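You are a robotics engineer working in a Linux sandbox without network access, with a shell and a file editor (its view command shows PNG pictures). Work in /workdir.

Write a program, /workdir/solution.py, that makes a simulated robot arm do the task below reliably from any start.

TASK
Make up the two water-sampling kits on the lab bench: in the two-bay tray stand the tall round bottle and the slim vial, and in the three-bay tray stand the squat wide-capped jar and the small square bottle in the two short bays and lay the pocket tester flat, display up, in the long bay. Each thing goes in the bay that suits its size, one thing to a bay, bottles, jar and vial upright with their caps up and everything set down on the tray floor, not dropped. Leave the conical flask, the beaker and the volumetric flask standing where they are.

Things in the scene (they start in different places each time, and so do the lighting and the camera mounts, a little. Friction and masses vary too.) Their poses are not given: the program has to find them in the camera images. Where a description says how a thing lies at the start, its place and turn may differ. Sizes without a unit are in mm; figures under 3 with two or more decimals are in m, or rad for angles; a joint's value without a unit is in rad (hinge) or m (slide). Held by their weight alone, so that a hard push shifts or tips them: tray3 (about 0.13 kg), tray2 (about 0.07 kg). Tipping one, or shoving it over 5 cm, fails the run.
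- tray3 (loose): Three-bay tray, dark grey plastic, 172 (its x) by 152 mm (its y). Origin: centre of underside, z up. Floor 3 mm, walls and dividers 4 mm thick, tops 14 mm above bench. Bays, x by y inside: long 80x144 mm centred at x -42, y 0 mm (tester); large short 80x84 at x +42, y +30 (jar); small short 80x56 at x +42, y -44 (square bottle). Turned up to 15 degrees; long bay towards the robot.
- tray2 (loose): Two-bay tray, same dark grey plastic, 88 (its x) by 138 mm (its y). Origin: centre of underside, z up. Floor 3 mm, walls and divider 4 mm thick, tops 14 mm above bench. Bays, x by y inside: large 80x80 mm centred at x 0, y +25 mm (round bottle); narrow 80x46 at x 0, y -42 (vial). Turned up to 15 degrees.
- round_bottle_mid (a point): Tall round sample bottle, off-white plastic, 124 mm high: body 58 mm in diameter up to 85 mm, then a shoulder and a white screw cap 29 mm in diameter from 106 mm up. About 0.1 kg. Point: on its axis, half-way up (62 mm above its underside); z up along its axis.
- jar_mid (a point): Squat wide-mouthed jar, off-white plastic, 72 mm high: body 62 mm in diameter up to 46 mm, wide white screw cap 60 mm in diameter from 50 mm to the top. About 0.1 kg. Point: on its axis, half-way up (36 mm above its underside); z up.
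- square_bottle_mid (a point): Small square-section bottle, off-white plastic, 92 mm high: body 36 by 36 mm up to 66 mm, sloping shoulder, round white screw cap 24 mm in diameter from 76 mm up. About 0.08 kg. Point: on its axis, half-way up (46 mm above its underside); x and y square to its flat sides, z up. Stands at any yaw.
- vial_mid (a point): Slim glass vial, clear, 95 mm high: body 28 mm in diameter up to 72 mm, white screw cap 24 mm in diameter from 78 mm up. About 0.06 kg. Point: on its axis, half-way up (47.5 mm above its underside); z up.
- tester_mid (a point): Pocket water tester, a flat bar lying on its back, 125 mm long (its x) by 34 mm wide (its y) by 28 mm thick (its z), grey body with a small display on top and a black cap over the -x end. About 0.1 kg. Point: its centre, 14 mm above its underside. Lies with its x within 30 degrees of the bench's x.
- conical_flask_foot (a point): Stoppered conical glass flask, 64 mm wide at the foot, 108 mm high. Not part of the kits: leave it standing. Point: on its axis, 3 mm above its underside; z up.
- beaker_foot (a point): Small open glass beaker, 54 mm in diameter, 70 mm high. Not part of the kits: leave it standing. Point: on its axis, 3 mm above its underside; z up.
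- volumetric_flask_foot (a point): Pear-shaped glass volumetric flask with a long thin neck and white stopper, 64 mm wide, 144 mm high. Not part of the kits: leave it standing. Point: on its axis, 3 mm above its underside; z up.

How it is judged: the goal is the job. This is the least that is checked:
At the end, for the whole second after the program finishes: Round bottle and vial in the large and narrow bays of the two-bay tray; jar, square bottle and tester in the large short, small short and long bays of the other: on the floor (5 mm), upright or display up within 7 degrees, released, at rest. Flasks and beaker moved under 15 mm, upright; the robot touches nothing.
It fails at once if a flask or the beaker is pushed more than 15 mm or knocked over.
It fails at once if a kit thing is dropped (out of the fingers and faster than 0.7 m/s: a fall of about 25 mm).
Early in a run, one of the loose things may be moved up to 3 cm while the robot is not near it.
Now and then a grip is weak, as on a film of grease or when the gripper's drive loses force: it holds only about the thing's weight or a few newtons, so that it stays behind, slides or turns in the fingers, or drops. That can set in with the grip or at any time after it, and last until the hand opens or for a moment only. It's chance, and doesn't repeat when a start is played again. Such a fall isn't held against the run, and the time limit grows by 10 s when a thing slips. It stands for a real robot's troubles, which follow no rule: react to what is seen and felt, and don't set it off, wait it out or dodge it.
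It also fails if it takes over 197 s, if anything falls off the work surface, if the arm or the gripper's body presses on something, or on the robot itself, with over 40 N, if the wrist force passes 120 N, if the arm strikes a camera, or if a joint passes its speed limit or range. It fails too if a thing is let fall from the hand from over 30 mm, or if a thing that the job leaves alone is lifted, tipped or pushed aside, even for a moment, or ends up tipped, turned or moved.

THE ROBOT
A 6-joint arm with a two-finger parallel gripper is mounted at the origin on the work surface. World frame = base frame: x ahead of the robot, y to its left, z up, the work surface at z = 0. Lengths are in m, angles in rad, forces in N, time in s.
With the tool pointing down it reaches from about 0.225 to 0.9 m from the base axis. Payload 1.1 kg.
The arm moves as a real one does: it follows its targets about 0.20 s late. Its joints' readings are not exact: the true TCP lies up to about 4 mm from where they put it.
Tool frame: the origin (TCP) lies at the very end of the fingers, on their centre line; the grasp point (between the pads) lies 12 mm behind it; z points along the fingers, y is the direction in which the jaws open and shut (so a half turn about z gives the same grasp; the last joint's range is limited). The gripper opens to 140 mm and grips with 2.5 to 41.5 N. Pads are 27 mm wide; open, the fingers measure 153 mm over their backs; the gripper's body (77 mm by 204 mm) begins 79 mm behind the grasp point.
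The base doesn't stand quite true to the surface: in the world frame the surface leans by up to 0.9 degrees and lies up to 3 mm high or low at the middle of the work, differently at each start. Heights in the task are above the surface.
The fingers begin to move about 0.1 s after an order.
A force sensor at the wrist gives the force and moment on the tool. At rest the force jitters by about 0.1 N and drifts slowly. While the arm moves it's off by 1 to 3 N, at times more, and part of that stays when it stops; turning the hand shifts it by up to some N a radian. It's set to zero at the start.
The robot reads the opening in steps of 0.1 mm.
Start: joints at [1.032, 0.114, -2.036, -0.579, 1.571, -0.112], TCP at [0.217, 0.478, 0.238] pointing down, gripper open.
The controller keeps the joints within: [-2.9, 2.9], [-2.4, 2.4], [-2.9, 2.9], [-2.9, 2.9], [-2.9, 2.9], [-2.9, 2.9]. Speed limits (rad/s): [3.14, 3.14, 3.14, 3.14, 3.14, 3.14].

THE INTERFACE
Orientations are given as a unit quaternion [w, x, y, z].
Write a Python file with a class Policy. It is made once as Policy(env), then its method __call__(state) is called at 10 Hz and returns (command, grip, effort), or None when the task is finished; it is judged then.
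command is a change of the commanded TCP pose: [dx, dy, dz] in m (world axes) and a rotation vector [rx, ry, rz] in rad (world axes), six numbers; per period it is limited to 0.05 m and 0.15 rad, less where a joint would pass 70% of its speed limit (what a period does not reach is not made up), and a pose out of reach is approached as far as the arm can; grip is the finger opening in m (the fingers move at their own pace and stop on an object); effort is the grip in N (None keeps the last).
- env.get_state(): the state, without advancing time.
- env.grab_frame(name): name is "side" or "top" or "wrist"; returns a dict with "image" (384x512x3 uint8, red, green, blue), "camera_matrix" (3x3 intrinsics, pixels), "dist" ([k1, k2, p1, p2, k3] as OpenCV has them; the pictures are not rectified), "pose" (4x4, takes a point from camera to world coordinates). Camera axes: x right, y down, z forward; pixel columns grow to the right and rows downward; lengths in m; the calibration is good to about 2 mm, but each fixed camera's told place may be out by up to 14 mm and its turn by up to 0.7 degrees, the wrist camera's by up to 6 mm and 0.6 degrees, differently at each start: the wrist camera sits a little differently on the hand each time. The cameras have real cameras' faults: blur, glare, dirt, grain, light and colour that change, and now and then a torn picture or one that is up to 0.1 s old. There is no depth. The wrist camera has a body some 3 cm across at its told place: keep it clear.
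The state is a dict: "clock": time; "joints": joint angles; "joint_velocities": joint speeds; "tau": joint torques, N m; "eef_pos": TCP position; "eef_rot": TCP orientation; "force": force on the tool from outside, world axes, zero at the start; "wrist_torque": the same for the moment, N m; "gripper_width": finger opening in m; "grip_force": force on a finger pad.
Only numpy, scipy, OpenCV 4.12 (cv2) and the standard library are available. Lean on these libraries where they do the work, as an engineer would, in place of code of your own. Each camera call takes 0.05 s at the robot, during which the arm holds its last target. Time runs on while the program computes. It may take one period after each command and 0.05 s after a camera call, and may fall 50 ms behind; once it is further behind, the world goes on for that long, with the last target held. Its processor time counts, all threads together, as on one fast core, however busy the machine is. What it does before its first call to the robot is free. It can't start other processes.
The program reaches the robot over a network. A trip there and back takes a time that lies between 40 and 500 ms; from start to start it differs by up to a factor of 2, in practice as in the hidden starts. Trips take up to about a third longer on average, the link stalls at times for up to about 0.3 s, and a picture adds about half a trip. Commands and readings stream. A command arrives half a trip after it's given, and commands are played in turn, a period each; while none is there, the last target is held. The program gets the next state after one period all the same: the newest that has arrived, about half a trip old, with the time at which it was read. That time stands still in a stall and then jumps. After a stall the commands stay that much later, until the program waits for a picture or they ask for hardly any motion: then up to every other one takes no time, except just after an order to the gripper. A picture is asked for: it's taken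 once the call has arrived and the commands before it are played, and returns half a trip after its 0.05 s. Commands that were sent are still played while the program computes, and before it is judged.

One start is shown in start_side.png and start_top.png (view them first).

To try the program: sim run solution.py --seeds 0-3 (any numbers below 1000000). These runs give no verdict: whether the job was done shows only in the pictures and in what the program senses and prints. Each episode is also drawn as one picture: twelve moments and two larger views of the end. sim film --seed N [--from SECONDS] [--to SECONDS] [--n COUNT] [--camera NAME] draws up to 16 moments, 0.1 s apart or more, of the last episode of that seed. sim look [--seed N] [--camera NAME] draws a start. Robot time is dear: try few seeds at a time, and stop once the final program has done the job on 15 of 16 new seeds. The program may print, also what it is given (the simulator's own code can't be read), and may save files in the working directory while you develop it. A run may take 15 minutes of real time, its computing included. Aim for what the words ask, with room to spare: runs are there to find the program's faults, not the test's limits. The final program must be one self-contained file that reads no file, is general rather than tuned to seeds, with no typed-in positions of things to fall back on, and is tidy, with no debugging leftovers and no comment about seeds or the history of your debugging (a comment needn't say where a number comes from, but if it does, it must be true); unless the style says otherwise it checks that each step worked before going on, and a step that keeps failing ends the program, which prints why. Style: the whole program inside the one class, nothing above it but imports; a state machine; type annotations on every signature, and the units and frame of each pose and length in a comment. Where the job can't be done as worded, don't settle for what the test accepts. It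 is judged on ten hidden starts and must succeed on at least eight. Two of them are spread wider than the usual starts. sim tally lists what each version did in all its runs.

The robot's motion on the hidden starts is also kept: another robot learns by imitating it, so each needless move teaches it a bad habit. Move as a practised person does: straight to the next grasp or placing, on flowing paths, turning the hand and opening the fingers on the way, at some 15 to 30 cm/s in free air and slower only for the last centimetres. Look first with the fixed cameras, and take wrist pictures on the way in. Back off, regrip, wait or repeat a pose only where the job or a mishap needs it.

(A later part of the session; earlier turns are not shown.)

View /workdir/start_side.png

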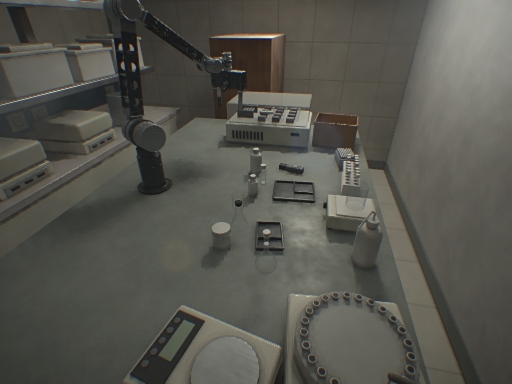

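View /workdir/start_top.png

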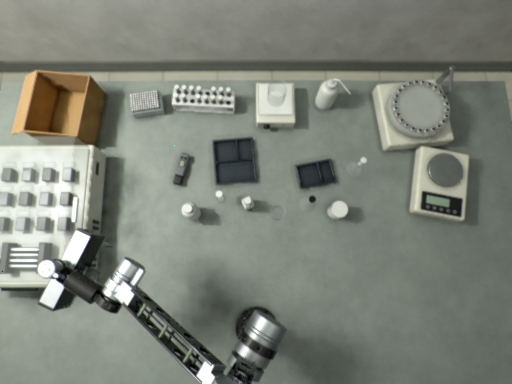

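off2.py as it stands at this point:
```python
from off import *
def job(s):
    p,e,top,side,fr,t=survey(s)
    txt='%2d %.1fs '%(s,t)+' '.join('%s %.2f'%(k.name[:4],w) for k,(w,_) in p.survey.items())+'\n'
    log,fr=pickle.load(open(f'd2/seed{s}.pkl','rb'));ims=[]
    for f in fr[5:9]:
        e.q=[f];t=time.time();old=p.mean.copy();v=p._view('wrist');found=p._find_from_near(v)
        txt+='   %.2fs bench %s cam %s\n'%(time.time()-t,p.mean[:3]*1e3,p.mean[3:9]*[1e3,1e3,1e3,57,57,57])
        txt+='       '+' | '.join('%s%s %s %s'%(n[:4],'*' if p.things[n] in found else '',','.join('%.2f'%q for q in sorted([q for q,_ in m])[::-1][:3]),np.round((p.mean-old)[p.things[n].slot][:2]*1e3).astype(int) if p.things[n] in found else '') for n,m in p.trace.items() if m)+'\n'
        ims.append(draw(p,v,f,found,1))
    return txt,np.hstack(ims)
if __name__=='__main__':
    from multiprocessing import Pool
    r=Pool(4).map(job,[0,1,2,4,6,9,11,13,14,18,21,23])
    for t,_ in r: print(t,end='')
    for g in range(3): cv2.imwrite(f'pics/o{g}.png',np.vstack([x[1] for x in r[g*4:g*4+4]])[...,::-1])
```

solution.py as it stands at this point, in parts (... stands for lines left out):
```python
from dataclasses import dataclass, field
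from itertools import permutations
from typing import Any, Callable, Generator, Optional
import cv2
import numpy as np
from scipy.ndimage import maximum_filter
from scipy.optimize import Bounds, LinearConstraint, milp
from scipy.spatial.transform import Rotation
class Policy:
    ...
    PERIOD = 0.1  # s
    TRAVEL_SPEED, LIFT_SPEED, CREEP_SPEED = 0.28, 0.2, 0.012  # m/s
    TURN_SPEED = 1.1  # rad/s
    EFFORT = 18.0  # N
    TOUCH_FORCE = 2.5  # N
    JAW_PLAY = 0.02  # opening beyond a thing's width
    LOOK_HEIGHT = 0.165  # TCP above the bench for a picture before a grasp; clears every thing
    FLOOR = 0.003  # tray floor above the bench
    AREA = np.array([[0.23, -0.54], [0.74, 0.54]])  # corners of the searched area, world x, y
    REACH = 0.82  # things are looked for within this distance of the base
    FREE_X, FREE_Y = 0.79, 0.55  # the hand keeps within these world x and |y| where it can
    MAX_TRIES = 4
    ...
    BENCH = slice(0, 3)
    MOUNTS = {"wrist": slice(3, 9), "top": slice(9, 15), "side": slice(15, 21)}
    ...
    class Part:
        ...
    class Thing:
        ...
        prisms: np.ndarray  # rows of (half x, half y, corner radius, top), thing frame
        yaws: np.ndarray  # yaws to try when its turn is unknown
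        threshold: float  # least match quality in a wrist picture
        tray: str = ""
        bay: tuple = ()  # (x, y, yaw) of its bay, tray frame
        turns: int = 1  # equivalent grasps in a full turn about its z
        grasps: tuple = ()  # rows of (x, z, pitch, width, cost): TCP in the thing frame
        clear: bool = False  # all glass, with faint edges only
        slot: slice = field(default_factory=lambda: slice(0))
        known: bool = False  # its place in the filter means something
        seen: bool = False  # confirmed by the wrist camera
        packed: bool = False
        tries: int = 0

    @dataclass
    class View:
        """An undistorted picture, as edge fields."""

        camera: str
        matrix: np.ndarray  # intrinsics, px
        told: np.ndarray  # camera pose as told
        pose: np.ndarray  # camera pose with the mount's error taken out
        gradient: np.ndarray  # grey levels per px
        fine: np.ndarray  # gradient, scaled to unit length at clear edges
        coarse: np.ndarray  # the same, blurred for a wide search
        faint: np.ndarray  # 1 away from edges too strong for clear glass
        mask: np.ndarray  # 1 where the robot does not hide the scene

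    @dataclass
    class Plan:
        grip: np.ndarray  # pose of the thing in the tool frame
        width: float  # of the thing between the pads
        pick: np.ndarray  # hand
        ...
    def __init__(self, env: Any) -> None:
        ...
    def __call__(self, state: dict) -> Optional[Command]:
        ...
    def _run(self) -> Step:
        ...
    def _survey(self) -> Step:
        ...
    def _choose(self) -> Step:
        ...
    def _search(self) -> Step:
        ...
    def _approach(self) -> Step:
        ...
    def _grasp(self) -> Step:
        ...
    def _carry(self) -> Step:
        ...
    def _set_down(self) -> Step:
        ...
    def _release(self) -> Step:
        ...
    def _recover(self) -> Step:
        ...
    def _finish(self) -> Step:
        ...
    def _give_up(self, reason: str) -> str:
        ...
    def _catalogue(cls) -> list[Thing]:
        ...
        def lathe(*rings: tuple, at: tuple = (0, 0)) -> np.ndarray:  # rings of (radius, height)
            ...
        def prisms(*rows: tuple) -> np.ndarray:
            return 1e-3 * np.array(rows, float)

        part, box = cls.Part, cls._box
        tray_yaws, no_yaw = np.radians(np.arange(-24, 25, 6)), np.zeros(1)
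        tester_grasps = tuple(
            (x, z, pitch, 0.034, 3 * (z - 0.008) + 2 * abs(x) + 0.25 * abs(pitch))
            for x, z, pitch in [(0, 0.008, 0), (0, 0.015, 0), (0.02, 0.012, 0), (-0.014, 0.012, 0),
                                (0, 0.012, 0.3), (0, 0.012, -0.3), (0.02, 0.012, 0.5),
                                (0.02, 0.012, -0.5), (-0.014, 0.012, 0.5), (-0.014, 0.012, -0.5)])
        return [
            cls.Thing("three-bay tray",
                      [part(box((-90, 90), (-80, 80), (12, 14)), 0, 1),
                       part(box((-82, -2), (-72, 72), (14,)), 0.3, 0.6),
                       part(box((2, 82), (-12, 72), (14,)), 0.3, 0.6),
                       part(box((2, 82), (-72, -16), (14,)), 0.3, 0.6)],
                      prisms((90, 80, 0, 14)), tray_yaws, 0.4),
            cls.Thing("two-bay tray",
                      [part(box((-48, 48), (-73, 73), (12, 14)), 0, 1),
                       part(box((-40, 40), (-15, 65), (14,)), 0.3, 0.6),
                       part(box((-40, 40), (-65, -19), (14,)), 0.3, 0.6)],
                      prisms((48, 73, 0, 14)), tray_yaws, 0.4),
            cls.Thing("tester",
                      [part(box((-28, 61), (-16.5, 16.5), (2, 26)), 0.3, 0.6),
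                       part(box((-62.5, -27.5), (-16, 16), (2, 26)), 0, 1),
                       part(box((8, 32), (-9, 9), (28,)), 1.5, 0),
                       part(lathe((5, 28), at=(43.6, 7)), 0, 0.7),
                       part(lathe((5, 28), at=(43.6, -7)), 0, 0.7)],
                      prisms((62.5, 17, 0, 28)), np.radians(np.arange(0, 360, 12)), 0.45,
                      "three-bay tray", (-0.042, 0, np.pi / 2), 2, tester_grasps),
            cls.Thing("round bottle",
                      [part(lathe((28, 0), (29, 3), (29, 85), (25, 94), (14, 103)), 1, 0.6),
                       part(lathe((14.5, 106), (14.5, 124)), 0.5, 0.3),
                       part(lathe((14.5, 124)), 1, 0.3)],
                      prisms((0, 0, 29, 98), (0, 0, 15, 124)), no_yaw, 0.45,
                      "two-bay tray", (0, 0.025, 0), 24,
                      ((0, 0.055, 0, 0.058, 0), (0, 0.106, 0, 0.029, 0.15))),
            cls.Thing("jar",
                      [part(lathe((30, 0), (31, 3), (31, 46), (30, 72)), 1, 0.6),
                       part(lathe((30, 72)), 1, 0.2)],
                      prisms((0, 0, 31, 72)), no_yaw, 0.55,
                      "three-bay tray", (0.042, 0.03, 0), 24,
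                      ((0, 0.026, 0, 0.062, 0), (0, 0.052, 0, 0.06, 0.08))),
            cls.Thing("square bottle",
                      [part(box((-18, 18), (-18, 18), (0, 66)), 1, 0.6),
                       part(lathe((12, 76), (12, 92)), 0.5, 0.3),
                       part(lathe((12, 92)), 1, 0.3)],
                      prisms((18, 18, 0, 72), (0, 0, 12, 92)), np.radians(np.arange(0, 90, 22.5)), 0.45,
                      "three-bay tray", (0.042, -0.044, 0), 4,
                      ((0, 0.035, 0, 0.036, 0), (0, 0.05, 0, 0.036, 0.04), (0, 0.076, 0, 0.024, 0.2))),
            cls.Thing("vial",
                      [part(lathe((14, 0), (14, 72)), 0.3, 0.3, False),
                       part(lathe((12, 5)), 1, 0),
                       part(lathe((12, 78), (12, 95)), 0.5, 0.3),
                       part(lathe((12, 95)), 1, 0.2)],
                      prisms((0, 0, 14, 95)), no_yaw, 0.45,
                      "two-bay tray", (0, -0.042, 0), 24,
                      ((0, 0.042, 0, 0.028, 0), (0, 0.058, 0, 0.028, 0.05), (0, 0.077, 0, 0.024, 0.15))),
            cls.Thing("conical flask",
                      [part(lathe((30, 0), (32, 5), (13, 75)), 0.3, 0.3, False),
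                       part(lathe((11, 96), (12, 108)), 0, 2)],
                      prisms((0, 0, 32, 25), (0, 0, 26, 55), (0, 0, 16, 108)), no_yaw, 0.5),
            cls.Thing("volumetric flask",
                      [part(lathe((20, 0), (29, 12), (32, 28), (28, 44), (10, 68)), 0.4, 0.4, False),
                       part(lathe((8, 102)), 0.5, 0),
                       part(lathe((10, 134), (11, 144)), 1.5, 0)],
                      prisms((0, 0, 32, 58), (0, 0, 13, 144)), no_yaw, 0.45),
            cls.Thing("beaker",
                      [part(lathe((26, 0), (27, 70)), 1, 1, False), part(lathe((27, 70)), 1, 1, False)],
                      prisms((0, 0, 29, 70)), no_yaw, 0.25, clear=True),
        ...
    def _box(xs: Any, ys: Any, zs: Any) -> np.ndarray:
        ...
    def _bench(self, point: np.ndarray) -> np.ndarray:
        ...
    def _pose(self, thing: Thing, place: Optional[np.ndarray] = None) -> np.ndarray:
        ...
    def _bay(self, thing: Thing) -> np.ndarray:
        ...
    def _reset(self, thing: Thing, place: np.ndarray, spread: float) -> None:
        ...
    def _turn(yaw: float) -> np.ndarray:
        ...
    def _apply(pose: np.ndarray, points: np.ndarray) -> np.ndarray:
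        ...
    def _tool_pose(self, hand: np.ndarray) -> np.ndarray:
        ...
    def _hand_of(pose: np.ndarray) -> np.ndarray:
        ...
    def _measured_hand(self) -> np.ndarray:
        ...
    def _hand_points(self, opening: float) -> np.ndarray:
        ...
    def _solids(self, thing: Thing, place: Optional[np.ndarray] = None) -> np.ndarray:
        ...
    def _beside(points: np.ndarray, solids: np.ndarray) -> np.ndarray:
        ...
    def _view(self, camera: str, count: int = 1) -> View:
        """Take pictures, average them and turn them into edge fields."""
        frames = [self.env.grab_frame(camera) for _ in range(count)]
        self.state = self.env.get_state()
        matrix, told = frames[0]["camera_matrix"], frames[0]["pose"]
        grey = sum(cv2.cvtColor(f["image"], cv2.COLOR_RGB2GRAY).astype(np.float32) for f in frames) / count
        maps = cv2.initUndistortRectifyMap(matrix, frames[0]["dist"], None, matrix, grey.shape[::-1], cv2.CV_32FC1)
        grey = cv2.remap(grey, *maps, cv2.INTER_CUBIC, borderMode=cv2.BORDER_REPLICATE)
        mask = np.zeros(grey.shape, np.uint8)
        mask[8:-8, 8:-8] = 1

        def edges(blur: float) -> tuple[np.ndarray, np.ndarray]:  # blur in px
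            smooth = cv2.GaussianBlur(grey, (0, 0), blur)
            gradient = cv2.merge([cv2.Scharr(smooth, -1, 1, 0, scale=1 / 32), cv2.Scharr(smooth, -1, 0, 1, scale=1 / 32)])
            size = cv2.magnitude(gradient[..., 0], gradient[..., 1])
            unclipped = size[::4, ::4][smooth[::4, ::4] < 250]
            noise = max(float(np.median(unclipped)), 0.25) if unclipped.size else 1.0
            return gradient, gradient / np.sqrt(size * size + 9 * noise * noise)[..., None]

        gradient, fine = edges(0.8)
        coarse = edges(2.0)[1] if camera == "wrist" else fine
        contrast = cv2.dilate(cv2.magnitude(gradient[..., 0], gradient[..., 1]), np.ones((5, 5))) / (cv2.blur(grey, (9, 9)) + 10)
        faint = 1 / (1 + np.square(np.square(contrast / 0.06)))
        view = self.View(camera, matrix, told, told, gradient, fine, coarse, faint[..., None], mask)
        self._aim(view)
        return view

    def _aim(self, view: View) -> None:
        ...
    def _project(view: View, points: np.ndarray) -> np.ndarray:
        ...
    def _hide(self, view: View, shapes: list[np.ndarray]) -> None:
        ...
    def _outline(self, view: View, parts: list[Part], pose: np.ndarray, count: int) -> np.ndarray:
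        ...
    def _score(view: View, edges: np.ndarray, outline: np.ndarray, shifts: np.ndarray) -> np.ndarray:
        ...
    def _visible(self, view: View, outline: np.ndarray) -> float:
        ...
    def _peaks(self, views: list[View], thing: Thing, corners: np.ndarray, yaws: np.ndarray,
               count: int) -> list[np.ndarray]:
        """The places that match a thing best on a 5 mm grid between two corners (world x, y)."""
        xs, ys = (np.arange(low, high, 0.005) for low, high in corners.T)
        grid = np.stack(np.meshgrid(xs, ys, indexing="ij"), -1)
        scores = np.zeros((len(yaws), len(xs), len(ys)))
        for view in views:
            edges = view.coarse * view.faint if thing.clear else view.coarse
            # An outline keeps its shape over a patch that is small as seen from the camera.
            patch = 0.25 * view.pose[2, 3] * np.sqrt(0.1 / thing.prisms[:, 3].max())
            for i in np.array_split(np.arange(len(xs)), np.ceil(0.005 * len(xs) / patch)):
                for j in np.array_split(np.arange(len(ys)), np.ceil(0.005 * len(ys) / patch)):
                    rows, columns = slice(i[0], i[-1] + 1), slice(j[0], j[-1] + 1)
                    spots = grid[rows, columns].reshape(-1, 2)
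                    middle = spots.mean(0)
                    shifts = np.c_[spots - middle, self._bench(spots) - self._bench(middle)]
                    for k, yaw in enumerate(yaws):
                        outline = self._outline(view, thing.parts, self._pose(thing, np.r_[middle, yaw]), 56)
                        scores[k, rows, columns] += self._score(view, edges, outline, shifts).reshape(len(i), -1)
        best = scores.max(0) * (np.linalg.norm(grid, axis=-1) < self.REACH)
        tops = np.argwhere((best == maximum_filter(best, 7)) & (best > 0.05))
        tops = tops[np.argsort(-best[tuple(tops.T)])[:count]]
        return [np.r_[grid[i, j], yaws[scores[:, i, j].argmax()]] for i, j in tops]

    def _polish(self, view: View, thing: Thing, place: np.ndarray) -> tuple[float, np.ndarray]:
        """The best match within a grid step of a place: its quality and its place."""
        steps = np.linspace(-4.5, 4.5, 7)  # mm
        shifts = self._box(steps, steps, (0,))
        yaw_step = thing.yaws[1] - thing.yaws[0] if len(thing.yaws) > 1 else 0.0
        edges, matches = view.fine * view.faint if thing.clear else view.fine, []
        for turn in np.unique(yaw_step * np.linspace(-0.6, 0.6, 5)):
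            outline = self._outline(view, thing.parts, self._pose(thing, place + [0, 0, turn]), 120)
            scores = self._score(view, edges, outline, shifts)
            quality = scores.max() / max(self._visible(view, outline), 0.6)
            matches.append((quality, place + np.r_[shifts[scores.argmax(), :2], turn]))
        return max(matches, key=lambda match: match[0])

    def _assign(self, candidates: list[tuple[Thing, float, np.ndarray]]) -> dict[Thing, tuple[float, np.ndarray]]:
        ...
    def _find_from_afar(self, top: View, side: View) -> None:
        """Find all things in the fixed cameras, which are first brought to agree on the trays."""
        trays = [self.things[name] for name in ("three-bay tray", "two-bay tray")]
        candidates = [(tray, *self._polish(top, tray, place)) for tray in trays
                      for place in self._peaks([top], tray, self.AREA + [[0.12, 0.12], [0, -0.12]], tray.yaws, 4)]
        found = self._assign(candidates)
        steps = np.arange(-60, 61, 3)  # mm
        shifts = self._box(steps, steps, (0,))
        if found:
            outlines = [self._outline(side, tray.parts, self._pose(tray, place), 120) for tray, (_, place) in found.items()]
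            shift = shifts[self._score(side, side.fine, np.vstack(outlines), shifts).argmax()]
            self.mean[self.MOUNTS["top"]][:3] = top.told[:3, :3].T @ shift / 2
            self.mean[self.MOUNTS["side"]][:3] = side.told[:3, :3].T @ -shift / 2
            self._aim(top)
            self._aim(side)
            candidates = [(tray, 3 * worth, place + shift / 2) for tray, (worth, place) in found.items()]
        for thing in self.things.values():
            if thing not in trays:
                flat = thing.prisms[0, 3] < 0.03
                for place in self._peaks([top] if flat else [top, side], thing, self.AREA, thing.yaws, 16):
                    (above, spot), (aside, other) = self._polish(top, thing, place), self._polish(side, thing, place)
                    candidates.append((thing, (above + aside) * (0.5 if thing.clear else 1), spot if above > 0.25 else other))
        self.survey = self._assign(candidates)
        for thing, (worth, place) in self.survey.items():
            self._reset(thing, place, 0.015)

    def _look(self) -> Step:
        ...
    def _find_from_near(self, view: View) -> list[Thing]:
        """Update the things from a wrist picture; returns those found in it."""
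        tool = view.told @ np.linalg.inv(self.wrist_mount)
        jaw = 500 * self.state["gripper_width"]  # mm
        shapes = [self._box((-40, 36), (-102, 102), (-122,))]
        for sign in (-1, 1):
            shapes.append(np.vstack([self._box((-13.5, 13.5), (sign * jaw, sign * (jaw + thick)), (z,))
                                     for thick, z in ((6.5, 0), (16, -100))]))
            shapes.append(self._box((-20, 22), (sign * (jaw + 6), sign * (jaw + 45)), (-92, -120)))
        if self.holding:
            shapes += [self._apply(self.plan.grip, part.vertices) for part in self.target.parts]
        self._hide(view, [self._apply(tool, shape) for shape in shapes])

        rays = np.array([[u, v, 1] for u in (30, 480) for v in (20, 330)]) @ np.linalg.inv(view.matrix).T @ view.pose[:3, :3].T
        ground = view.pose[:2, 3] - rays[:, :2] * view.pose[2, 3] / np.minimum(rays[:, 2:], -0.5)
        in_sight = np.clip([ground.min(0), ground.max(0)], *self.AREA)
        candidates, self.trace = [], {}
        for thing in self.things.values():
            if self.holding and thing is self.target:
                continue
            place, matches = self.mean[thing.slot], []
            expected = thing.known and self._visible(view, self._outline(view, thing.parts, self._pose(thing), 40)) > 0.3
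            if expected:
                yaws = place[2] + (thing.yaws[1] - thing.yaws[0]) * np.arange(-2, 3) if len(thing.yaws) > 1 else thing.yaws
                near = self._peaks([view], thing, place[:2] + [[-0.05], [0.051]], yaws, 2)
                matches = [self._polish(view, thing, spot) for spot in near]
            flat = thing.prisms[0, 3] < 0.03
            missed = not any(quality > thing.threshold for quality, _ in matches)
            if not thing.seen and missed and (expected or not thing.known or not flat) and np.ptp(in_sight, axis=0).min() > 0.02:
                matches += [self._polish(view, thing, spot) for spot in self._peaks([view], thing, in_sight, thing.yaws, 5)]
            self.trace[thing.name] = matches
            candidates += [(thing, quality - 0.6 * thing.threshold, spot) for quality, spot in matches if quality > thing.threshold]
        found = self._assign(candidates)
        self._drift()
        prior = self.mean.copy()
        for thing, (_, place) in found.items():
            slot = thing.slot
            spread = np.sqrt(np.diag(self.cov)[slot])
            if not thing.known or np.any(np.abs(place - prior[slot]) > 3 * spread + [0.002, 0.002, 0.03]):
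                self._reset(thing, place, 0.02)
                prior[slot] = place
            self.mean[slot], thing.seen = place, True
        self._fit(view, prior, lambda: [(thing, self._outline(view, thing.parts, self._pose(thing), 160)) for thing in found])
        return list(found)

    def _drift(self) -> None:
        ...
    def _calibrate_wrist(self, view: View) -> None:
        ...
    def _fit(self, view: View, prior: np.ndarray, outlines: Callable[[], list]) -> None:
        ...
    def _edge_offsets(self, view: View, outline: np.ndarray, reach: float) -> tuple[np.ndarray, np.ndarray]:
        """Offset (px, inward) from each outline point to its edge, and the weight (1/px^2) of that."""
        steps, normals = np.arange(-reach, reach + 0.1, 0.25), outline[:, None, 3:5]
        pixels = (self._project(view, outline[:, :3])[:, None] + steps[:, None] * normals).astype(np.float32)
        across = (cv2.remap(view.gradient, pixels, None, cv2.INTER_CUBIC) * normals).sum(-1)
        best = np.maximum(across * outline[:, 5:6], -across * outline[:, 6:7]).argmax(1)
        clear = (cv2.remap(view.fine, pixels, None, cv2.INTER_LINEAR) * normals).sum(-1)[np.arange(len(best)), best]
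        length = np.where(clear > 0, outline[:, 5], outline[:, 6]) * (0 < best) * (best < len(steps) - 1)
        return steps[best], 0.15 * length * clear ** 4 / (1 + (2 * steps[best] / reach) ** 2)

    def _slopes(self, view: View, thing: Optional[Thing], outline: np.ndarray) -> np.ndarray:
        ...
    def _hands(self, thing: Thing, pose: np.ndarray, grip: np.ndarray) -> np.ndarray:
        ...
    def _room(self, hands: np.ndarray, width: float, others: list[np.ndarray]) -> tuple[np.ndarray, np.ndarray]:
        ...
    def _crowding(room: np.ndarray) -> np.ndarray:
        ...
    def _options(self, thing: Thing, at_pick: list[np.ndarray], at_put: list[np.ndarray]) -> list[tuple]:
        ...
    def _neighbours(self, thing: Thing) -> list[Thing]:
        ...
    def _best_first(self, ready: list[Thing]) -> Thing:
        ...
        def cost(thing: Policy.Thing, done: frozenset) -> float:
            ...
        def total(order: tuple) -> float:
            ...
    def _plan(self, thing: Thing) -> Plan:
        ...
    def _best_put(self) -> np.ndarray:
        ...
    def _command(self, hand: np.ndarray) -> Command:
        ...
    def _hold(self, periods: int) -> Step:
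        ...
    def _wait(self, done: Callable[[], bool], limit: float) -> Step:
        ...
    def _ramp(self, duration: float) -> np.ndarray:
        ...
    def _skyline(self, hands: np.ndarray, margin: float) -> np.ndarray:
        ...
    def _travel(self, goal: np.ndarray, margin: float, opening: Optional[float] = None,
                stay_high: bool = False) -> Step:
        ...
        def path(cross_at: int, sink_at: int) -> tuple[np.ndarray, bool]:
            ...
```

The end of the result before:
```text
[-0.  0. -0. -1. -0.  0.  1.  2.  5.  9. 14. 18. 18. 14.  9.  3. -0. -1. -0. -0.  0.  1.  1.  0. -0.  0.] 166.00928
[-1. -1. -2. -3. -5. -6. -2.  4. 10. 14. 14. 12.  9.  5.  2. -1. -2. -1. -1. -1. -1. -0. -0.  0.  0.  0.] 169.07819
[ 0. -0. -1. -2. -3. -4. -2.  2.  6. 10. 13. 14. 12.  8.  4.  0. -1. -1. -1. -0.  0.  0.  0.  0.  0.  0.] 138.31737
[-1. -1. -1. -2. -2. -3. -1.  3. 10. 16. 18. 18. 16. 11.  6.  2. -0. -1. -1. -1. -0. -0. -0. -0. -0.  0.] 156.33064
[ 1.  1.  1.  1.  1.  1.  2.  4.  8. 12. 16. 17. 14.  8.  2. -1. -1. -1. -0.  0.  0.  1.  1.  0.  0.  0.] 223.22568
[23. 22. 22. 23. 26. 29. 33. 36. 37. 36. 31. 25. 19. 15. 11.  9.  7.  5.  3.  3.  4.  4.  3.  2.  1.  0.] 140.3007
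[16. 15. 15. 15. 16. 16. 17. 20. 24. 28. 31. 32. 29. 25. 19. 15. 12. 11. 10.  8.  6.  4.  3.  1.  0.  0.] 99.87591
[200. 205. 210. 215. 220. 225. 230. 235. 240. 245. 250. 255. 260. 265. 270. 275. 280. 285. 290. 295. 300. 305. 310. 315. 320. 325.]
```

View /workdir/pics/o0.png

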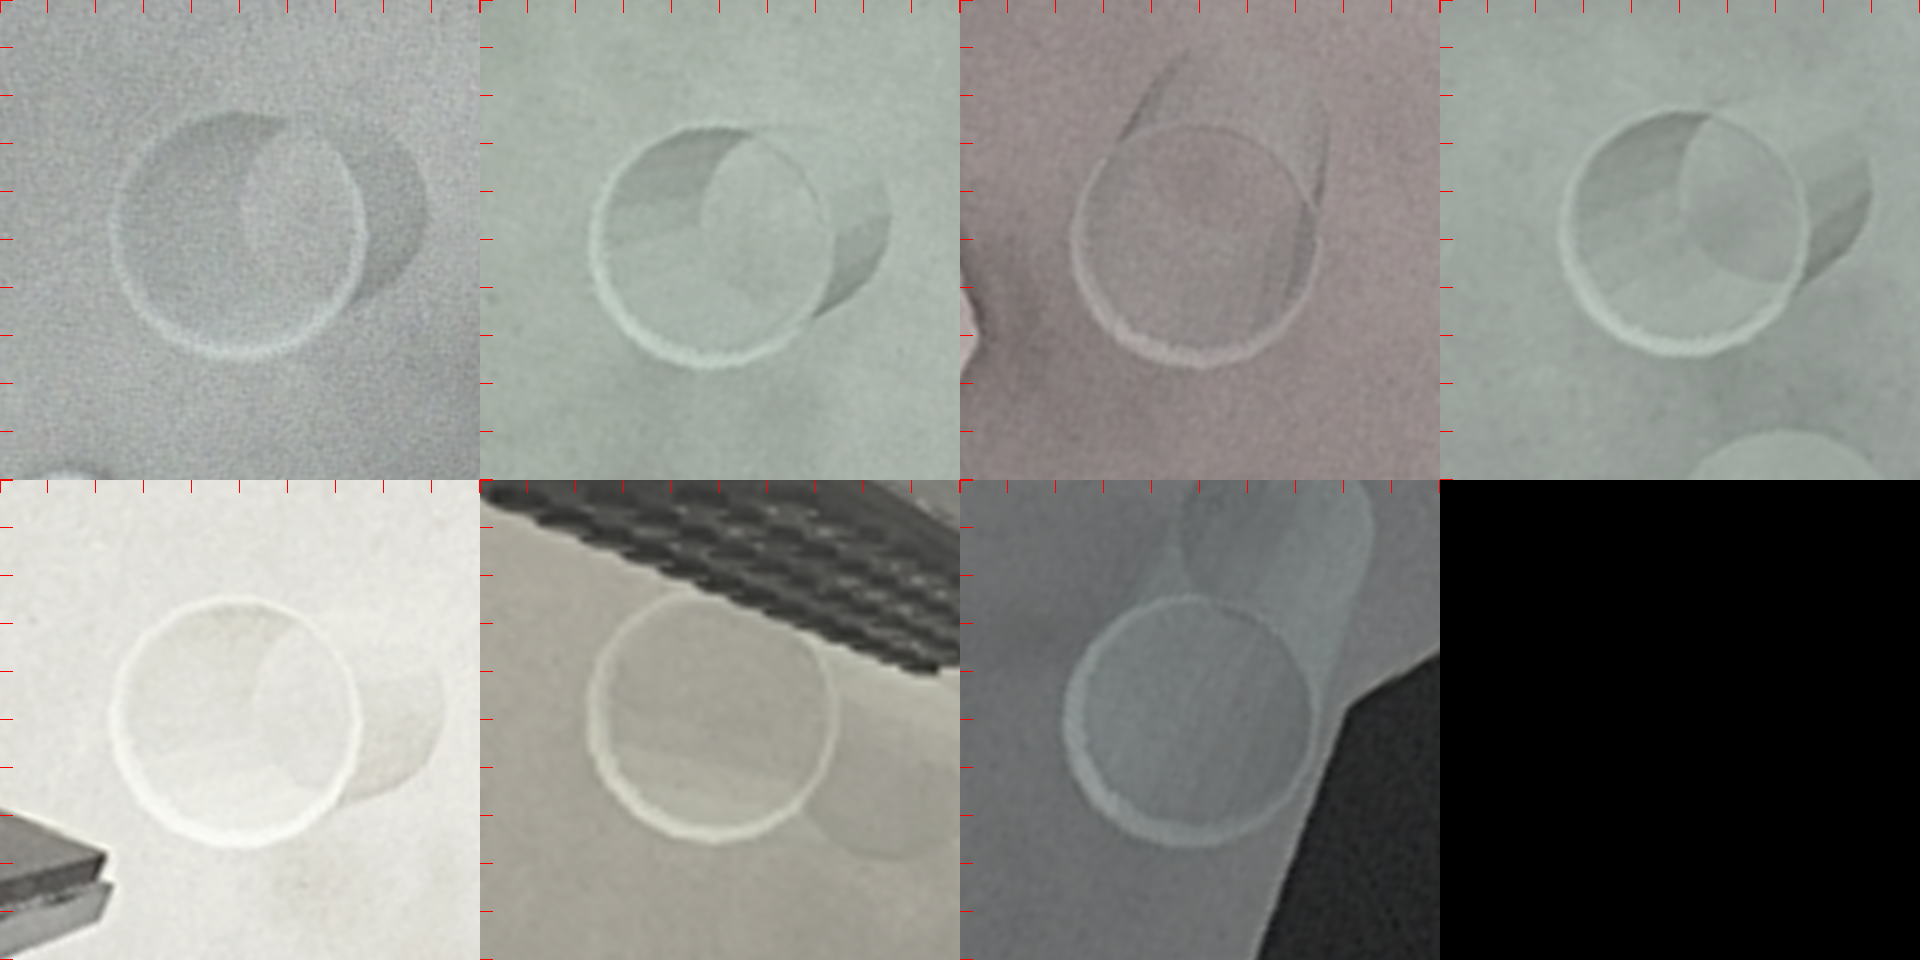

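```bash
cd /workdir; python3 - <<'E'
import re
s=open('solution.py').read()
def rep(a,b,n=1):
    global s
    assert s.count(a)>=1,a
    s=s.replace(a,b)
rep('''        contrast = cv2.dilate(cv2.magnitude(gradient[..., 0], gradient[..., 1]), np.ones((5, 5))) / (cv2.blur(grey, (9, 9)) + 10)
        faint = 1 / (1 + np.square(np.square(contrast / 0.06)))
''','')
rep("coarse, faint[..., None], mask)","coarse, mask)")
rep("        faint: np.ndarray  # 1 away from edges too strong for clear glass\n","")
rep("        clear: bool = False  # all glass, with faint edges only\n","")
rep("edges, matches = view.fine * view.faint if thing.clear else view.fine, []","matches = []")
rep("scores = self._score(view, edges, outline, shifts)","scores = self._score(view, view.fine, outline, shifts)")
rep("view.coarse * view.faint if thing.clear else view.coarse","view.coarse if step > 0.003 else view.fine")
rep("(thing, (above + aside) * (0.5 if thing.clear else 1), spot","(thing, above + aside, spot")
rep('''[part(lathe((26, 0), (27, 70)), 1, 1, False), part(lathe((27, 70)), 1, 1, False)],
                      prisms((0, 0, 29, 70)), no_yaw, 0.25, clear=True),''','''[part(lathe((25, 0), (25, 66)), 0.2, 0.2, False),
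                       part(lathe((26.8, 70)), 1, -1, False),
                       part(lathe((23.5, 70)), -1, 1, False)],
                      prisms((0, 0, 28, 70)), no_yaw, 0.25),''')
rep("return steps[best], 0.15 * length *","return steps[best], 0.15 * np.maximum(length, 0) *")
rep('''               count: int) -> list[np.ndarray]:
        """The places that match a thing best on a 5 mm grid between two corners (world x, y)."""
        xs, ys = (np.arange(low, high, 0.005)''','''               step: float, count: int) -> list[np.ndarray]:
        """The places that match a thing best on a grid between two corners (world x, y)."""
        xs, ys = (np.arange(low, high, step)''')
rep("np.ceil(0.005 * len(","np.ceil(step * len(")
rep("maximum_filter(best, 7)","maximum_filter(best, round(0.03 / step))")
rep("tray.yaws, 4)","tray.yaws, 0.005, 4)")
rep("thing.yaws, 16)","thing.yaws, 0.005, 16)")
rep('''            if thing not in trays:
                flat = thing.prisms[0, 3] < 0.03
''','''            if thing not in trays and thing.name != "beaker":
                flat = thing.prisms[:, 3].max() < 0.03
''')
rep("            self._reset(thing, place, 0.015)\n","            self._reset(thing, place, 0.015)\n            thing.trust = 2 if worth > 0.9 else 0\n")
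rep("        seen: bool = False  # confirmed by the wrist camera\n","        seen: bool = False  # confirmed by the wrist camera\n        trust: int = 0  # sightings at that place; with two it is not looked for elsewhere\n")
rep("np.sqrt(0.1 / thing.prisms[:, 3].max())","np.sqrt(0.1 / thing.prisms[:, 3].max()) * (0.7 if step < 0.003 else 1)")
a=s.index("            place, matches = self.mean[thing.slot], []");b=s.index("        found = self._assign(candidates)\n        self._drift()")
s=s[:a]+'''            place, matches = self.mean[thing.slot], []
            shown = self._visible(view, self._outline(view, thing.parts, self._pose(thing), 40)) * thing.known
            if shown > 0.35:
                yaws = place[2] + (thing.yaws[1] - thing.yaws[0]) / 2 * np.arange(-4, 5) if len(thing.yaws) > 1 else thing.yaws
                near = self._peaks([view], thing, place[:2] + [[-0.05], [0.051]], yaws, 0.0025, 2)
                matches = [self._polish(view, thing, spot) for spot in near]
            good = [match for match in matches if match[0] > thing.threshold]
            candidates += [(thing, quality + 0.3 * (thing.trust >= 2), spot) for quality, spot in good]
            if not good and not thing.packed and (thing.trust < 2 or shown > 0.8) and np.ptp(in_sight, axis=0).min() > 0.02:
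                step = 0.005 if len(thing.yaws) > 1 else 0.0025
                anywhere = [self._polish(view, thing, spot) for spot in self._peaks([view], thing, in_sight, thing.yaws, step, 5)]
                candidates += [(thing, quality, spot) for quality, spot in anywhere if quality > 1.15 * thing.threshold]
                matches += [(q-10,_) for q,_ in anywhere]
            self.trace[thing.name] = matches
'''+s[b:]
rep('''            if not thing.known or np.any(''','''            thing.trust = 1 + thing.trust * bool(thing.known and np.linalg.norm((place - prior[slot])[:2]) < 0.06)
            if not thing.known or np.any(''')
rep("shapes = [self._box((-40, 36), (-102, 102), (-122,))]","shapes = [self._box((-40, 33), (-102, 102), (-124,))]")
rep("self._box((-20, 22), (sign * (jaw + 6), sign * (jaw + 45)), (-92, -120))","self._box((-20, 20), (sign * (jaw + 6), sign * (jaw + 42)), (-96, -120))")
rep("mask[8:-8, 8:-8] = 1","mask[4:-4, 4:-4] = 1")
open('solution.py','w').write(s)
E
sed -i "s/'%.2f'%q for q in sorted(\[q for q,_ in m\])\[::-1\]\[:3\]/('%.2f'%q if q>-5 else 'g%.2f'%(q+10)) for q in sorted([q for q,_ in m])[::-1][:4]/" off2.py
export OMP_NUM_THREADS=1 OPENBLAS_NUM_THREADS=1; python3 off2.py
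```

```text
 0 1.3s thre 1.93 two- 2.30 test 0.97 roun 1.09 jar 1.40 squa 0.80 vial 0.92 coni 1.45 volu 1.14
   0.15s bench [-0.062 -4.535 -4.108] cam [-1.572 -1.717 -0.508  0.123  0.229  0.248]
       thre* 0.90,0.30 [-8 -1] | test* 0.57,0.33 [-11   2] | roun 0.42,0.33  | squa* 0.57,0.22 [-10  -3] | vial* 0.59,0.19 [-11  -4] | coni* 0.78,0.31 [-8  1] | beak g0.25,g0.24,g0.14,g0.13 
   0.17s bench [  3.052   4.185 -10.943] cam [-3.239 -1.325 -0.329  0.242  0.669  0.105]
       thre* 0.64,0.19 [3 4] | two-* 0.81,0.38 [-3 10] | roun* 0.52,0.16 [-8  0] | jar* 0.77,0.33 [-5  1] | squa g0.33,g0.30,g0.27,g0.27  | vial* 0.63,0.29 [13 17] | coni* 0.80,0.14 [4 2] | beak g0.27,g0.23,g0.21,g0.19 
   0.17s bench [ 2.086 -1.919  0.433] cam [-3.344 -1.013 -0.411  0.346  0.688  0.074]
       two-* 0.73,0.38 [ 2 -3] | roun* 0.51,0.21 [2 1] | jar* 0.68,0.22 [2 0] | squa g0.31,g0.31,g0.22,g0.21  | volu* 0.55,0.11 [0 3] | beak* g0.50,g0.21,g0.18,g0.17 [ 442 -315]
   0.13s bench [ 0.636 -2.823  2.929] cam [-3.263 -0.855 -0.474  0.399  0.66   0.066]
       two-* 0.77,0.38 [-1 -1] | roun* 0.57,0.26 [-1  1] | jar* 0.66,0.28 [-2  0] | squa g0.34,g0.33,g0.30,g0.29  | beak* 0.46,0.06 [-2  0]
 1 1.3s thre 2.08 two- 1.83 test 0.97 roun 1.03 jar 1.49 squa 1.20 vial 1.44 coni 1.53 volu 1.32
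   0.12s bench [ 0.249 -1.845 -7.552] cam [ 4.418 -0.413 -1.023  0.209  0.086  0.064]
       two-* 0.78,0.26 [-1  1] | test* 0.52,0.33 [-1  0] | roun* 0.63,0.08 [-3  1] | vial* 0.73,0.24 [-2  2] | beak* g0.57,g0.36,g0.15,g0.13 [436  90]
   0.11s bench [ -1.472 -10.142   3.812] cam [ 3.619  0.25  -1.136  0.431  0.29  -0.02 ]
       thre* 0.71,0.26 [2 2] | two-* 0.54,0.25 [ 4 -1] | test* 0.59,0.26 [4 2] | squa 0.35,0.28  | vial* 0.77,0.20 [3 2] | coni* 0.81,0.30 [-2  4] | beak* 0.58,0.12 [3 1]
   0.08s bench [ -2.325 -15.322   9.674] cam [ 3.658  0.633 -1.262  0.555  0.259 -0.073]
       thre* 0.60,0.21 [ 5 -3] | two-* 0.42,0.36 [-11  -9] | jar* 0.88,0.36 [-6  3] | squa* 0.65,0.23 [-8  1] | coni* 0.83,0.18 [3 1] | volu* 0.79,0.15 [-1 -2]
   0.08s bench [ -1.24  -17.071   8.201] cam [ 3.708  0.799 -1.311  0.611  0.24  -0.084]
       thre* 0.56,0.20 [-3  3] | two-* 0.60,0.26 [12  9] | jar* 0.88,0.36 [-1 -1] | squa* 0.67,0.17 [-1 -1] | coni* 0.77,0.13 [-2  1]
 2 1.2s thre 1.77 two- 1.98 test 1.11 roun 1.13 jar 1.39 squa 0.93 vial 1.52 coni 1.53 volu 0.59
   0.12s bench [-0.885 -1.029 -3.229] cam [-0.168 -2.21  -3.15   0.123 -0.119 -0.318]
       thre* 0.75,0.25 [-21  -5] | jar* 0.92,0.17 [-9 15] | squa* 0.73,0.19 [-21 -12] | volu* 0.73,0.11 [-19 -12] | beak* g0.60,g0.21,g0.18,g0.16 [409  87]
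   0.14s bench [-1.033 -0.459  8.027] cam [-1.122 -1.885 -3.123  0.22   0.119 -0.425]
       thre* 0.59,0.24 [3 2] | two-* 0.66,0.32 [-17   0] | roun* 0.62,0.15 [-15  -3] | jar* 0.74,0.22 [2 4] | squa* 0.56,0.27 [3 3] | coni* 0.81,0.14 [-16  -2] | volu g0.27,g0.25,g0.25,g0.25  | beak* 0.65,0.07 [3 2]
   0.15s bench [-1.386 -2.498  5.142] cam [-1.088 -1.862 -3.164  0.219  0.094 -0.465]
       thre* 0.64,0.59 [ 1 -2] | two-* 0.64,0.34 [2 0] | test* 0.45,0.21 [-16  -5] | roun* 0.68,0.20 [3 1] | vial* 0.80,0.20 [-14  -6] | coni* 0.82,0.24 [ 3 -1] | volu g0.47,g0.34,g0.31,g0.28 
   0.14s bench [-1.535 -2.708  7.848] cam [-1.111 -1.803 -3.184  0.236  0.094 -0.48 ]
       thre* 0.60,0.58 [-2 -3] | two-* 0.69,0.41 [-1 -1] | roun* 0.74,0.16 [-1  0] | vial* 0.78,0.16 [-2  1] | coni* 0.80,0.11 [-2  1] | volu g0.40,g0.38,g0.31,g0.24 
 4 1.3s thre 2.17 two- 2.35 test 0.83 roun 1.27 jar 1.49 squa 1.03 vial 1.37 coni 1.53 volu 0.94
   0.52s bench [-1.382 -9.776 -3.717] cam [-0.038  4.285 -5.336  0.152  0.184  0.208]
       thre* 0.80,0.26 [3 1] | two-* 0.49,0.29 [ 4 12] | test g0.29,g0.28,g0.26,g0.26  | coni* 0.87,0.14 [-2 -1] | volu* 0.67,0.08 [-1  3] | beak* g0.45,g0.20,g0.17,g0.17 [421 287]
   0.10s bench [-1.588 -5.955  1.87 ] cam [-0.608  4.811 -5.387  0.323  0.324  0.138]
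       thre* 0.72,0.21 [2 5] | two-* 0.61,0.36 [-8  8] | test* 0.57,0.19 [ 0 -5] | jar* 0.89,0.28 [-2 -5] | squa* 0.69,0.23 [-2 -6] | beak* 0.37,0.11 [3 4]
   0.08s bench [ -0.489 -10.319  -7.664] cam [-0.173  4.969 -5.493  0.371  0.187  0.101]
       two-* 0.56,0.50 [ 5 -2] | test* 0.54,0.30 [5 5] | roun* 0.70,0.13 [ 2 -4] | jar 0.44,0.24  | squa* 0.60,0.15 [3 7] | vial* 0.73,0.44 [ 2 -1]
   0.08s bench [ -0.01  -12.219  -7.131] cam [-0.132  5.05  -5.517  0.397  0.172  0.094]
       two-* 0.62,0.44 [-4  0] | test* 0.57,0.30 [-1  1] | jar* 0.70,0.19 [-2  3] | squa* 0.48,0.14 [-1 -1] | vial* 0.82,0.23 [-1 -1]
 6 1.3s thre 1.88 two- 2.06 test 1.07 roun 0.85 jar 1.40 squa 0.90 vial 1.41 coni 1.34 volu 1.08
   0.13s bench [-1.185 -3.991 -4.125] cam [-1.488  0.726  2.831  0.219  0.13   0.142]
       thre* 0.73,0.20 [-5 -5] | test* 0.56,0.29 [-4 -5] | roun* 0.70,0.10 [-6 -9] | jar* 0.59,0.14 [-8 -8] | squa* 0.63,0.16 [-8 -6] | beak g0.34,g0.21,g0.15,g0.15 
   0.46s bench [-0.324 -5.789 -1.922] cam [-2.081  1.357  2.772  0.435  0.28   0.07 ]
       thre* 0.57,0.18 [3 3] | two-* 0.55,0.22 [-7 -3] | test 0.43,0.25,g0.45,g0.26  | roun g0.33,g0.21,g0.17,g0.16  | jar* 0.77,0.21 [4 4] | coni* 0.80,0.25 [-6  0] | beak* g0.33,g0.20,g0.20,g0.13 [ 451 -225]
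   0.12s bench [-0.032 -7.328  0.81 ] cam [-2.441  1.761  2.72   0.572  0.368  0.016]
       two-* 0.53,0.29 [3 1] | roun g0.30,g0.25,g0.19,g0.17  | jar* 0.71,0.34 [3 2] | vial* 0.70,0.20 [-7 -3] | coni* 0.51,0.16 [4 1] | volu* 0.67,0.09 [-6 -3] | beak* 0.43,0.10 [3 0]
   0.14s bench [  1.335 -10.5    -1.979] cam [-2.264  1.252  2.818  0.392  0.322  0.03 ]
       thre* 0.41,0.16 [-1 -4] | two-* 0.49,0.43 [ 5 -2] | roun g0.32,g0.30,g0.24,g0.21  | jar* 0.73,0.27 [-1 -1] | vial* 0.58,0.15 [-1  0] | beak* 0.38,0.04 [-1  0]
 9 1.2s thre 1.73 two- 1.67 test 1.02 roun 1.19 jar 1.09 squa 0.94 vial 0.52 coni 1.19 volu 0.57
   0.17s bench [-0.933 -1.33  -5.093] cam [-1.688  1.181  0.284 -0.016 -0.077 -0.075]
       two-* 0.79,0.22 [-4  3] | vial* 0.78,0.19 [-16  15] | coni* 0.84,0.17 [-5  0] | volu* g0.68,g0.46,g0.22,g0.20 [117 680] | beak* g0.48,g0.23,g0.22,g0.16 [419  17]
   0.13s bench [-1.599 -6.546 -0.444] cam [-2.107  1.594  0.224  0.117  0.021 -0.145]
       thre* 0.80,0.27 [-4  2] | two-* 0.69,0.29 [4 0] | jar* 0.86,0.32 [-6  0] | vial* 0.66,0.13 [3 1] | coni* 0.65,0.24 [3 1] | volu g0.34,g0.24,g0.22,g0.21  | beak* 0.54,0.09 [3 1]
   0.17s bench [-1.699 -4.926  0.509] cam [-2.317  1.83   0.182  0.193  0.066 -0.192]
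       thre* 0.72,0.29 [3 1] | two-* 0.48,0.32 [  0 -21] | test* 0.62,0.25 [-4  1] | jar* 0.64,0.25 [3 1] | squa* 0.69,0.18 [-5  1] | volu g0.31,g0.29,g0.28,g0.27  | beak* 0.27,0.10 [3 1]
   0.18s bench [-0.741 -4.949  2.494] cam [-2.124  1.74   0.164  0.16   0.011 -0.188]
       thre* 0.66,0.20 [-2 -1] | two-* 0.58,0.35 [3 1] | test* 0.53,0.26 [-2 -2] | jar* 0.74,0.29 [-2 -1] | squa* 0.68,0.22 [-2 -1] | volu g0.33,g0.26,g0.25,g0.22 
11 1.3s thre 2.23 two- 2.43 test 0.74 roun 0.87 jar 1.20 squa 0.49 vial 0.65 coni 1.51 volu 0.63
   0.32s bench [ -2.882  -4.475 -11.905] cam [-0.912 -2.34  -4.251  0.05  -0.224 -0.263]
       thre* 0.80,0.31 [ 6 -9] | test* 0.50,0.38 [ 8 -5] | roun g0.24,g0.23,g0.23,g0.20  | squa* 0.56,0.20 [ 9 -8] | vial g0.42,g0.33,g0.32,g0.30  | volu 0.14,0.12,g0.37,g0.35  | beak* g0.48,g0.23,g0.14,g0.12 [439 314]
   0.51s bench [-2.673 -3.628 -8.267] cam [-1.278 -1.98  -4.301  0.167 -0.138 -0.317]
       thre* 0.76,0.32 [2 4] | two-* 0.74 [ 5 -5] | test g0.29,g0.26,g0.26,g0.25  | roun g0.23,g0.21,g0.19,g0.17  | squa* 0.63,0.19 [1 4] | vial* 0.80,0.24 [11 -6] | coni* 0.83,0.15 [ 3 -5] | volu 0.20,0.19,g0.36,g0.32  | beak* 0.46,0.08 [2 3]
   0.60s bench [-3.43 -2.09 -3.83] cam [-1.293 -1.799 -4.375  0.223 -0.144 -0.344]
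       two-* 0.76,0.44 [3 2] | test g0.39,g0.35,g0.34,g0.32  | roun* 0.76,0.18 [  6 -29] | jar* 0.84,0.11 [-1 -7] | vial* 0.80,0.24 [2 2] | coni* 0.84,0.30 [2 1] | volu* g0.68,g0.40,g0.24,g0.23 [ -13 -553]
   0.58s bench [-3.953 -3.412 -2.6  ] cam [-1.216 -1.955 -4.362  0.167 -0.169 -0.35 ]
       two-* 0.77,0.38 [-1  0] | test g0.28,g0.27,g0.25,g0.23  | roun* 0.77,0.16 [-2  0] | vial* 0.56,0.13 [-1  0] | coni* 0.75,0.14 [-2  0] | volu g0.26,g0.25,g0.21,g0.20 
13 1.2s thre 1.85 two- 1.85 test 1.05 roun 1.03 jar 1.25 squa 1.03 vial 0.92 coni 1.41 volu 0.99
   0.11s bench [-1.502 -5.    -6.385] cam [-2.506  0.854  1.406  0.003 -0.076 -0.227]
       two-* 0.70,0.34 [-10 -10] | test* 0.73,0.35 [ -9 -12] | jar* 0.87,0.31 [-12 -10] | vial* 0.79,0.31 [-11 -10] | beak* g0.52,g0.31,g0.17,g0.15 [437  69]
   0.09s bench [-1.53  -4.514  1.307] cam [-3.511  1.508  1.406  0.219  0.185 -0.329]
       thre* 0.86,0.30 [-7 -3] | two-* 0.81,0.53 [3 2] | jar 0.29,0.23  | squa* 0.71,0.17 [-12  -8] | vial* 0.66,0.18 [3 2] | beak* 0.51,0.06 [3 2]
   0.07s bench [-1.66  -5.298  2.142] cam [-3.515  1.597  1.368  0.245  0.177 -0.356]
       thre* 0.77,0.33 [2 0] | squa* 0.51,0.21 [2 1] | coni* 0.82,0.18 [-7 -5] | volu* 0.69,0.15 [-8 -4] | beak 0.24,0.04 
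   0.07s bench [-2.293 -5.348  2.904] cam [-3.4    1.594  1.332  0.24   0.137 -0.37 ]
       thre* 0.77,0.19 [-2 -1] | roun* 0.71,0.25 [-15  -8] | squa* 0.51,0.20 [-2  0] | coni* 0.74,0.09 [-2 -1]
14 1.3s thre 1.95 two- 2.05 test 0.91 roun 1.09 jar 1.50 squa 1.01 vial 1.08 coni 1.08 volu 1.04
   0.12s bench [ 0.059 -0.004  1.174] cam [-0.754 -1.188 -0.987 -0.004  0.047  0.005]
       test* 0.48,0.27 [-2  1] | squa* 0.62,0.23 [-3  2] | coni* 0.82,0.23 [4 5] | beak* g0.49,g0.19,g0.17,g0.15 [507 203]
   0.40s bench [-0.625  1.443  4.083] cam [-1.248 -1.    -0.999  0.047  0.162 -0.077]
       thre* 0.80,0.42 [-8  3] | two-* 0.75,0.34 [-1  6] | test 0.45,0.28,g0.43,g0.30  | roun* 0.70,0.24 [-10   4] | coni* 0.76,0.07 [3 1] | beak* 0.40,0.11 [3 1]
   0.06s bench [-0.208  2.666  0.942] cam [-1.662 -0.922 -0.968  0.067  0.266 -0.124]
       thre* 0.64,0.24 [4 1] | two-* 0.58,0.29 [-1  1] | roun* 0.72,0.17 [4 1] | jar* 0.72,0.27 [-9  7] | volu* 0.66,0.08 [-8  4]
   0.07s bench [-0.536  0.587  1.957] cam [-1.635 -0.939 -0.959  0.064  0.262 -0.114]
       thre* 0.58,0.20 [-8 -3] | two-* 0.67,0.37 [ 4 -1] | roun* 0.71,0.21 [-1 -1] | vial* 0.74,0.18 [-7  2]
18 1.3s thre 1.97 two- 2.03 test 0.68 roun 0.55 jar 1.26 squa 0.67 vial 1.20 coni 1.46 volu 0.98
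   0.57s bench [ 1.743  2.889 -3.045] cam [ 0.384 -2.656  1.699  0.096 -0.21  -0.249]
       two-* 0.55,0.21 [-15 -10] | test* 0.22,0.20,g0.62,g0.31 [  2 220] | roun* 0.78,0.13 [  0 -28] | squa* 0.58,0.35 [-56  44] | coni* 0.78,0.21 [ -9 -10] | beak* g0.46,g0.33,g0.32,g0.18 [474 104]
   0.47s bench [1.137 0.898 0.96 ] cam [-0.666 -2.546  1.778  0.115  0.052 -0.384]
       thre* 0.59,0.22 [ -4 -10] | two-* 0.62,0.28 [13  1] | test g0.30,g0.24,g0.24,g0.21  | roun* 0.53,0.18 [4 2] | jar* 0.75,0.30 [-10 -12] | squa 0.31,0.26,g0.47,g0.34  | vial 0.31,0.21  | coni* 0.82,0.16 [ 3 -1] | beak* 0.41,0.07 [3 0]
   0.59s bench [1.4   1.743 3.168] cam [-1.211 -2.377  1.795  0.165  0.187 -0.458]
       thre* 0.55,0.20 [3 0] | two-* 0.50,0.32 [ -5 -21] | test g0.33,g0.24,g0.23,g0.20  | jar* 0.91,0.26 [ 3 -1] | squa g0.45,g0.35,g0.27,g0.27  | vial* 0.80,0.25 [ -6 -14] | coni* 0.64,0.22 [3 0] | volu* 0.77,0.21 [ -5 -16] | beak* 0.46,0.08 [3 1]
   0.59s bench [0.335 2.181 3.462] cam [-1.433 -2.361  1.812  0.163  0.24  -0.49 ]
       thre* 0.41 [-6 -1] | two-* 0.58,0.45 [ 3 23] | test g0.42,g0.27,g0.25,g0.24  | jar* 0.87,0.06 [-2 -1] | squa g0.40,g0.28,g0.25,g0.23  | vial* 0.81,0.18 [-2 -1] | coni 0.44,0.08 
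21 1.3s thre 1.92 two- 2.28 test 0.85 roun 1.01 jar 1.08 squa 0.86 vial 1.11 coni 1.54 volu 1.08
   0.53s bench [-1.423 -2.028 -6.252] cam [ 0.547  3.239  0.902  0.081 -0.144 -0.09 ]
       thre* 0.75,0.37 [-11   5] | test g0.27,g0.25,g0.23,g0.22  | roun* 0.73,0.36 [-9 -8] | squa* 0.65,0.19 [-12  -4] | volu* 0.68,0.07 [-10  -4] | beak* g0.48,g0.26,g0.20,g0.18 [303 270]
   0.47s bench [-1.075 -0.549 -3.228] cam [ 0.315  3.237  0.927  0.077 -0.086 -0.121]
       thre* 0.54 [  5 -10] | two-* 0.73,0.30 [-11   3] | test g0.24,g0.23,g0.22,g0.19  | squa* 0.59,0.23 [1 3] | vial* 0.46,0.21 [-12   4] | beak g0.18,g0.16,g0.16,g0.15 
   0.13s bench [-1.861 -0.363 -3.642] cam [ 0.566  3.257  0.86   0.08  -0.166 -0.136]
       thre* 0.63,0.26 [4 8] | two-* 0.70,0.46 [3 2] | test* 0.67,0.30 [12  5] | vial* 0.79,0.24 [3 3] | coni* 0.84,0.14 [-9  8] | beak g0.18,g0.18,g0.18,g0.18 
   0.52s bench [-2.626 -5.117 -5.522] cam [ 0.647  3.234  0.843  0.068 -0.195 -0.149]
       thre* 0.54,0.29 [-3 -1] | two-* 0.79,0.39 [-1  0] | test g0.34,g0.31,g0.29,g0.21  | vial* 0.67,0.11 [-1 -1] | coni* 0.76,0.19 [-1 -2] | beak g0.17,g0.17,g0.14,g0.12 
23 1.3s thre 1.93 two- 2.15 test 0.83 roun 1.20 jar 1.33 squa 1.11 vial 1.44 coni 1.01 volu 1.04
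   0.55s bench [-0.088 -2.738  3.904] cam [ 0.193 -0.888  3.207  0.123 -0.126 -0.243]
       thre* 0.55,0.33 [-2 17] | test g0.26,g0.25,g0.24,g0.24  | jar* 0.85,0.22 [-5  1] | vial* 0.72,0.19 [-4  3] | coni* 0.82,0.43 [-4  7] | volu* 0.70,0.09 [-2  4] | beak g0.22,g0.21,g0.15,g0.14 
   0.16s bench [  2.601 -24.481   9.579] cam [ 0.387 -0.519  3.114  0.255 -0.186 -0.25 ]
       thre* 0.69,0.24 [ 1 -7] | two-* 0.77,0.29 [-2  6] | test* 0.81,0.41 [-4  5] | jar* 0.69,0.24 [4 3] | squa* 0.55,0.16 [-14  -3] | vial* 0.74,0.25 [4 2] | coni* 0.59,0.17 [ 6 -1] | beak* g0.35,g0.18,g0.18,g0.16 [ 411 -151]
   0.11s bench [  2.956 -31.948   4.238] cam [ 0.243 -0.398  3.083  0.29  -0.163 -0.304]
       thre* 0.61,0.26 [  7 -15] | two-* 0.53,0.32 [4 0] | test* 0.57,0.36 [5 3] | roun* 0.73,0.16 [-1 11] | jar 0.33,0.20  | squa* 0.55,0.27 [3 2] | beak* 0.38,0.06 [4 0]
   0.08s bench [  3.79  -29.773   4.661] cam [ 0.009 -0.368  3.115  0.298 -0.098 -0.317]
       thre* 0.56,0.19 [-5 10] | two-* 0.64,0.41 [ 0 -3] | test* 0.68,0.35 [-1 -1] | beak* 0.25,0.15 [-1 -2]
```

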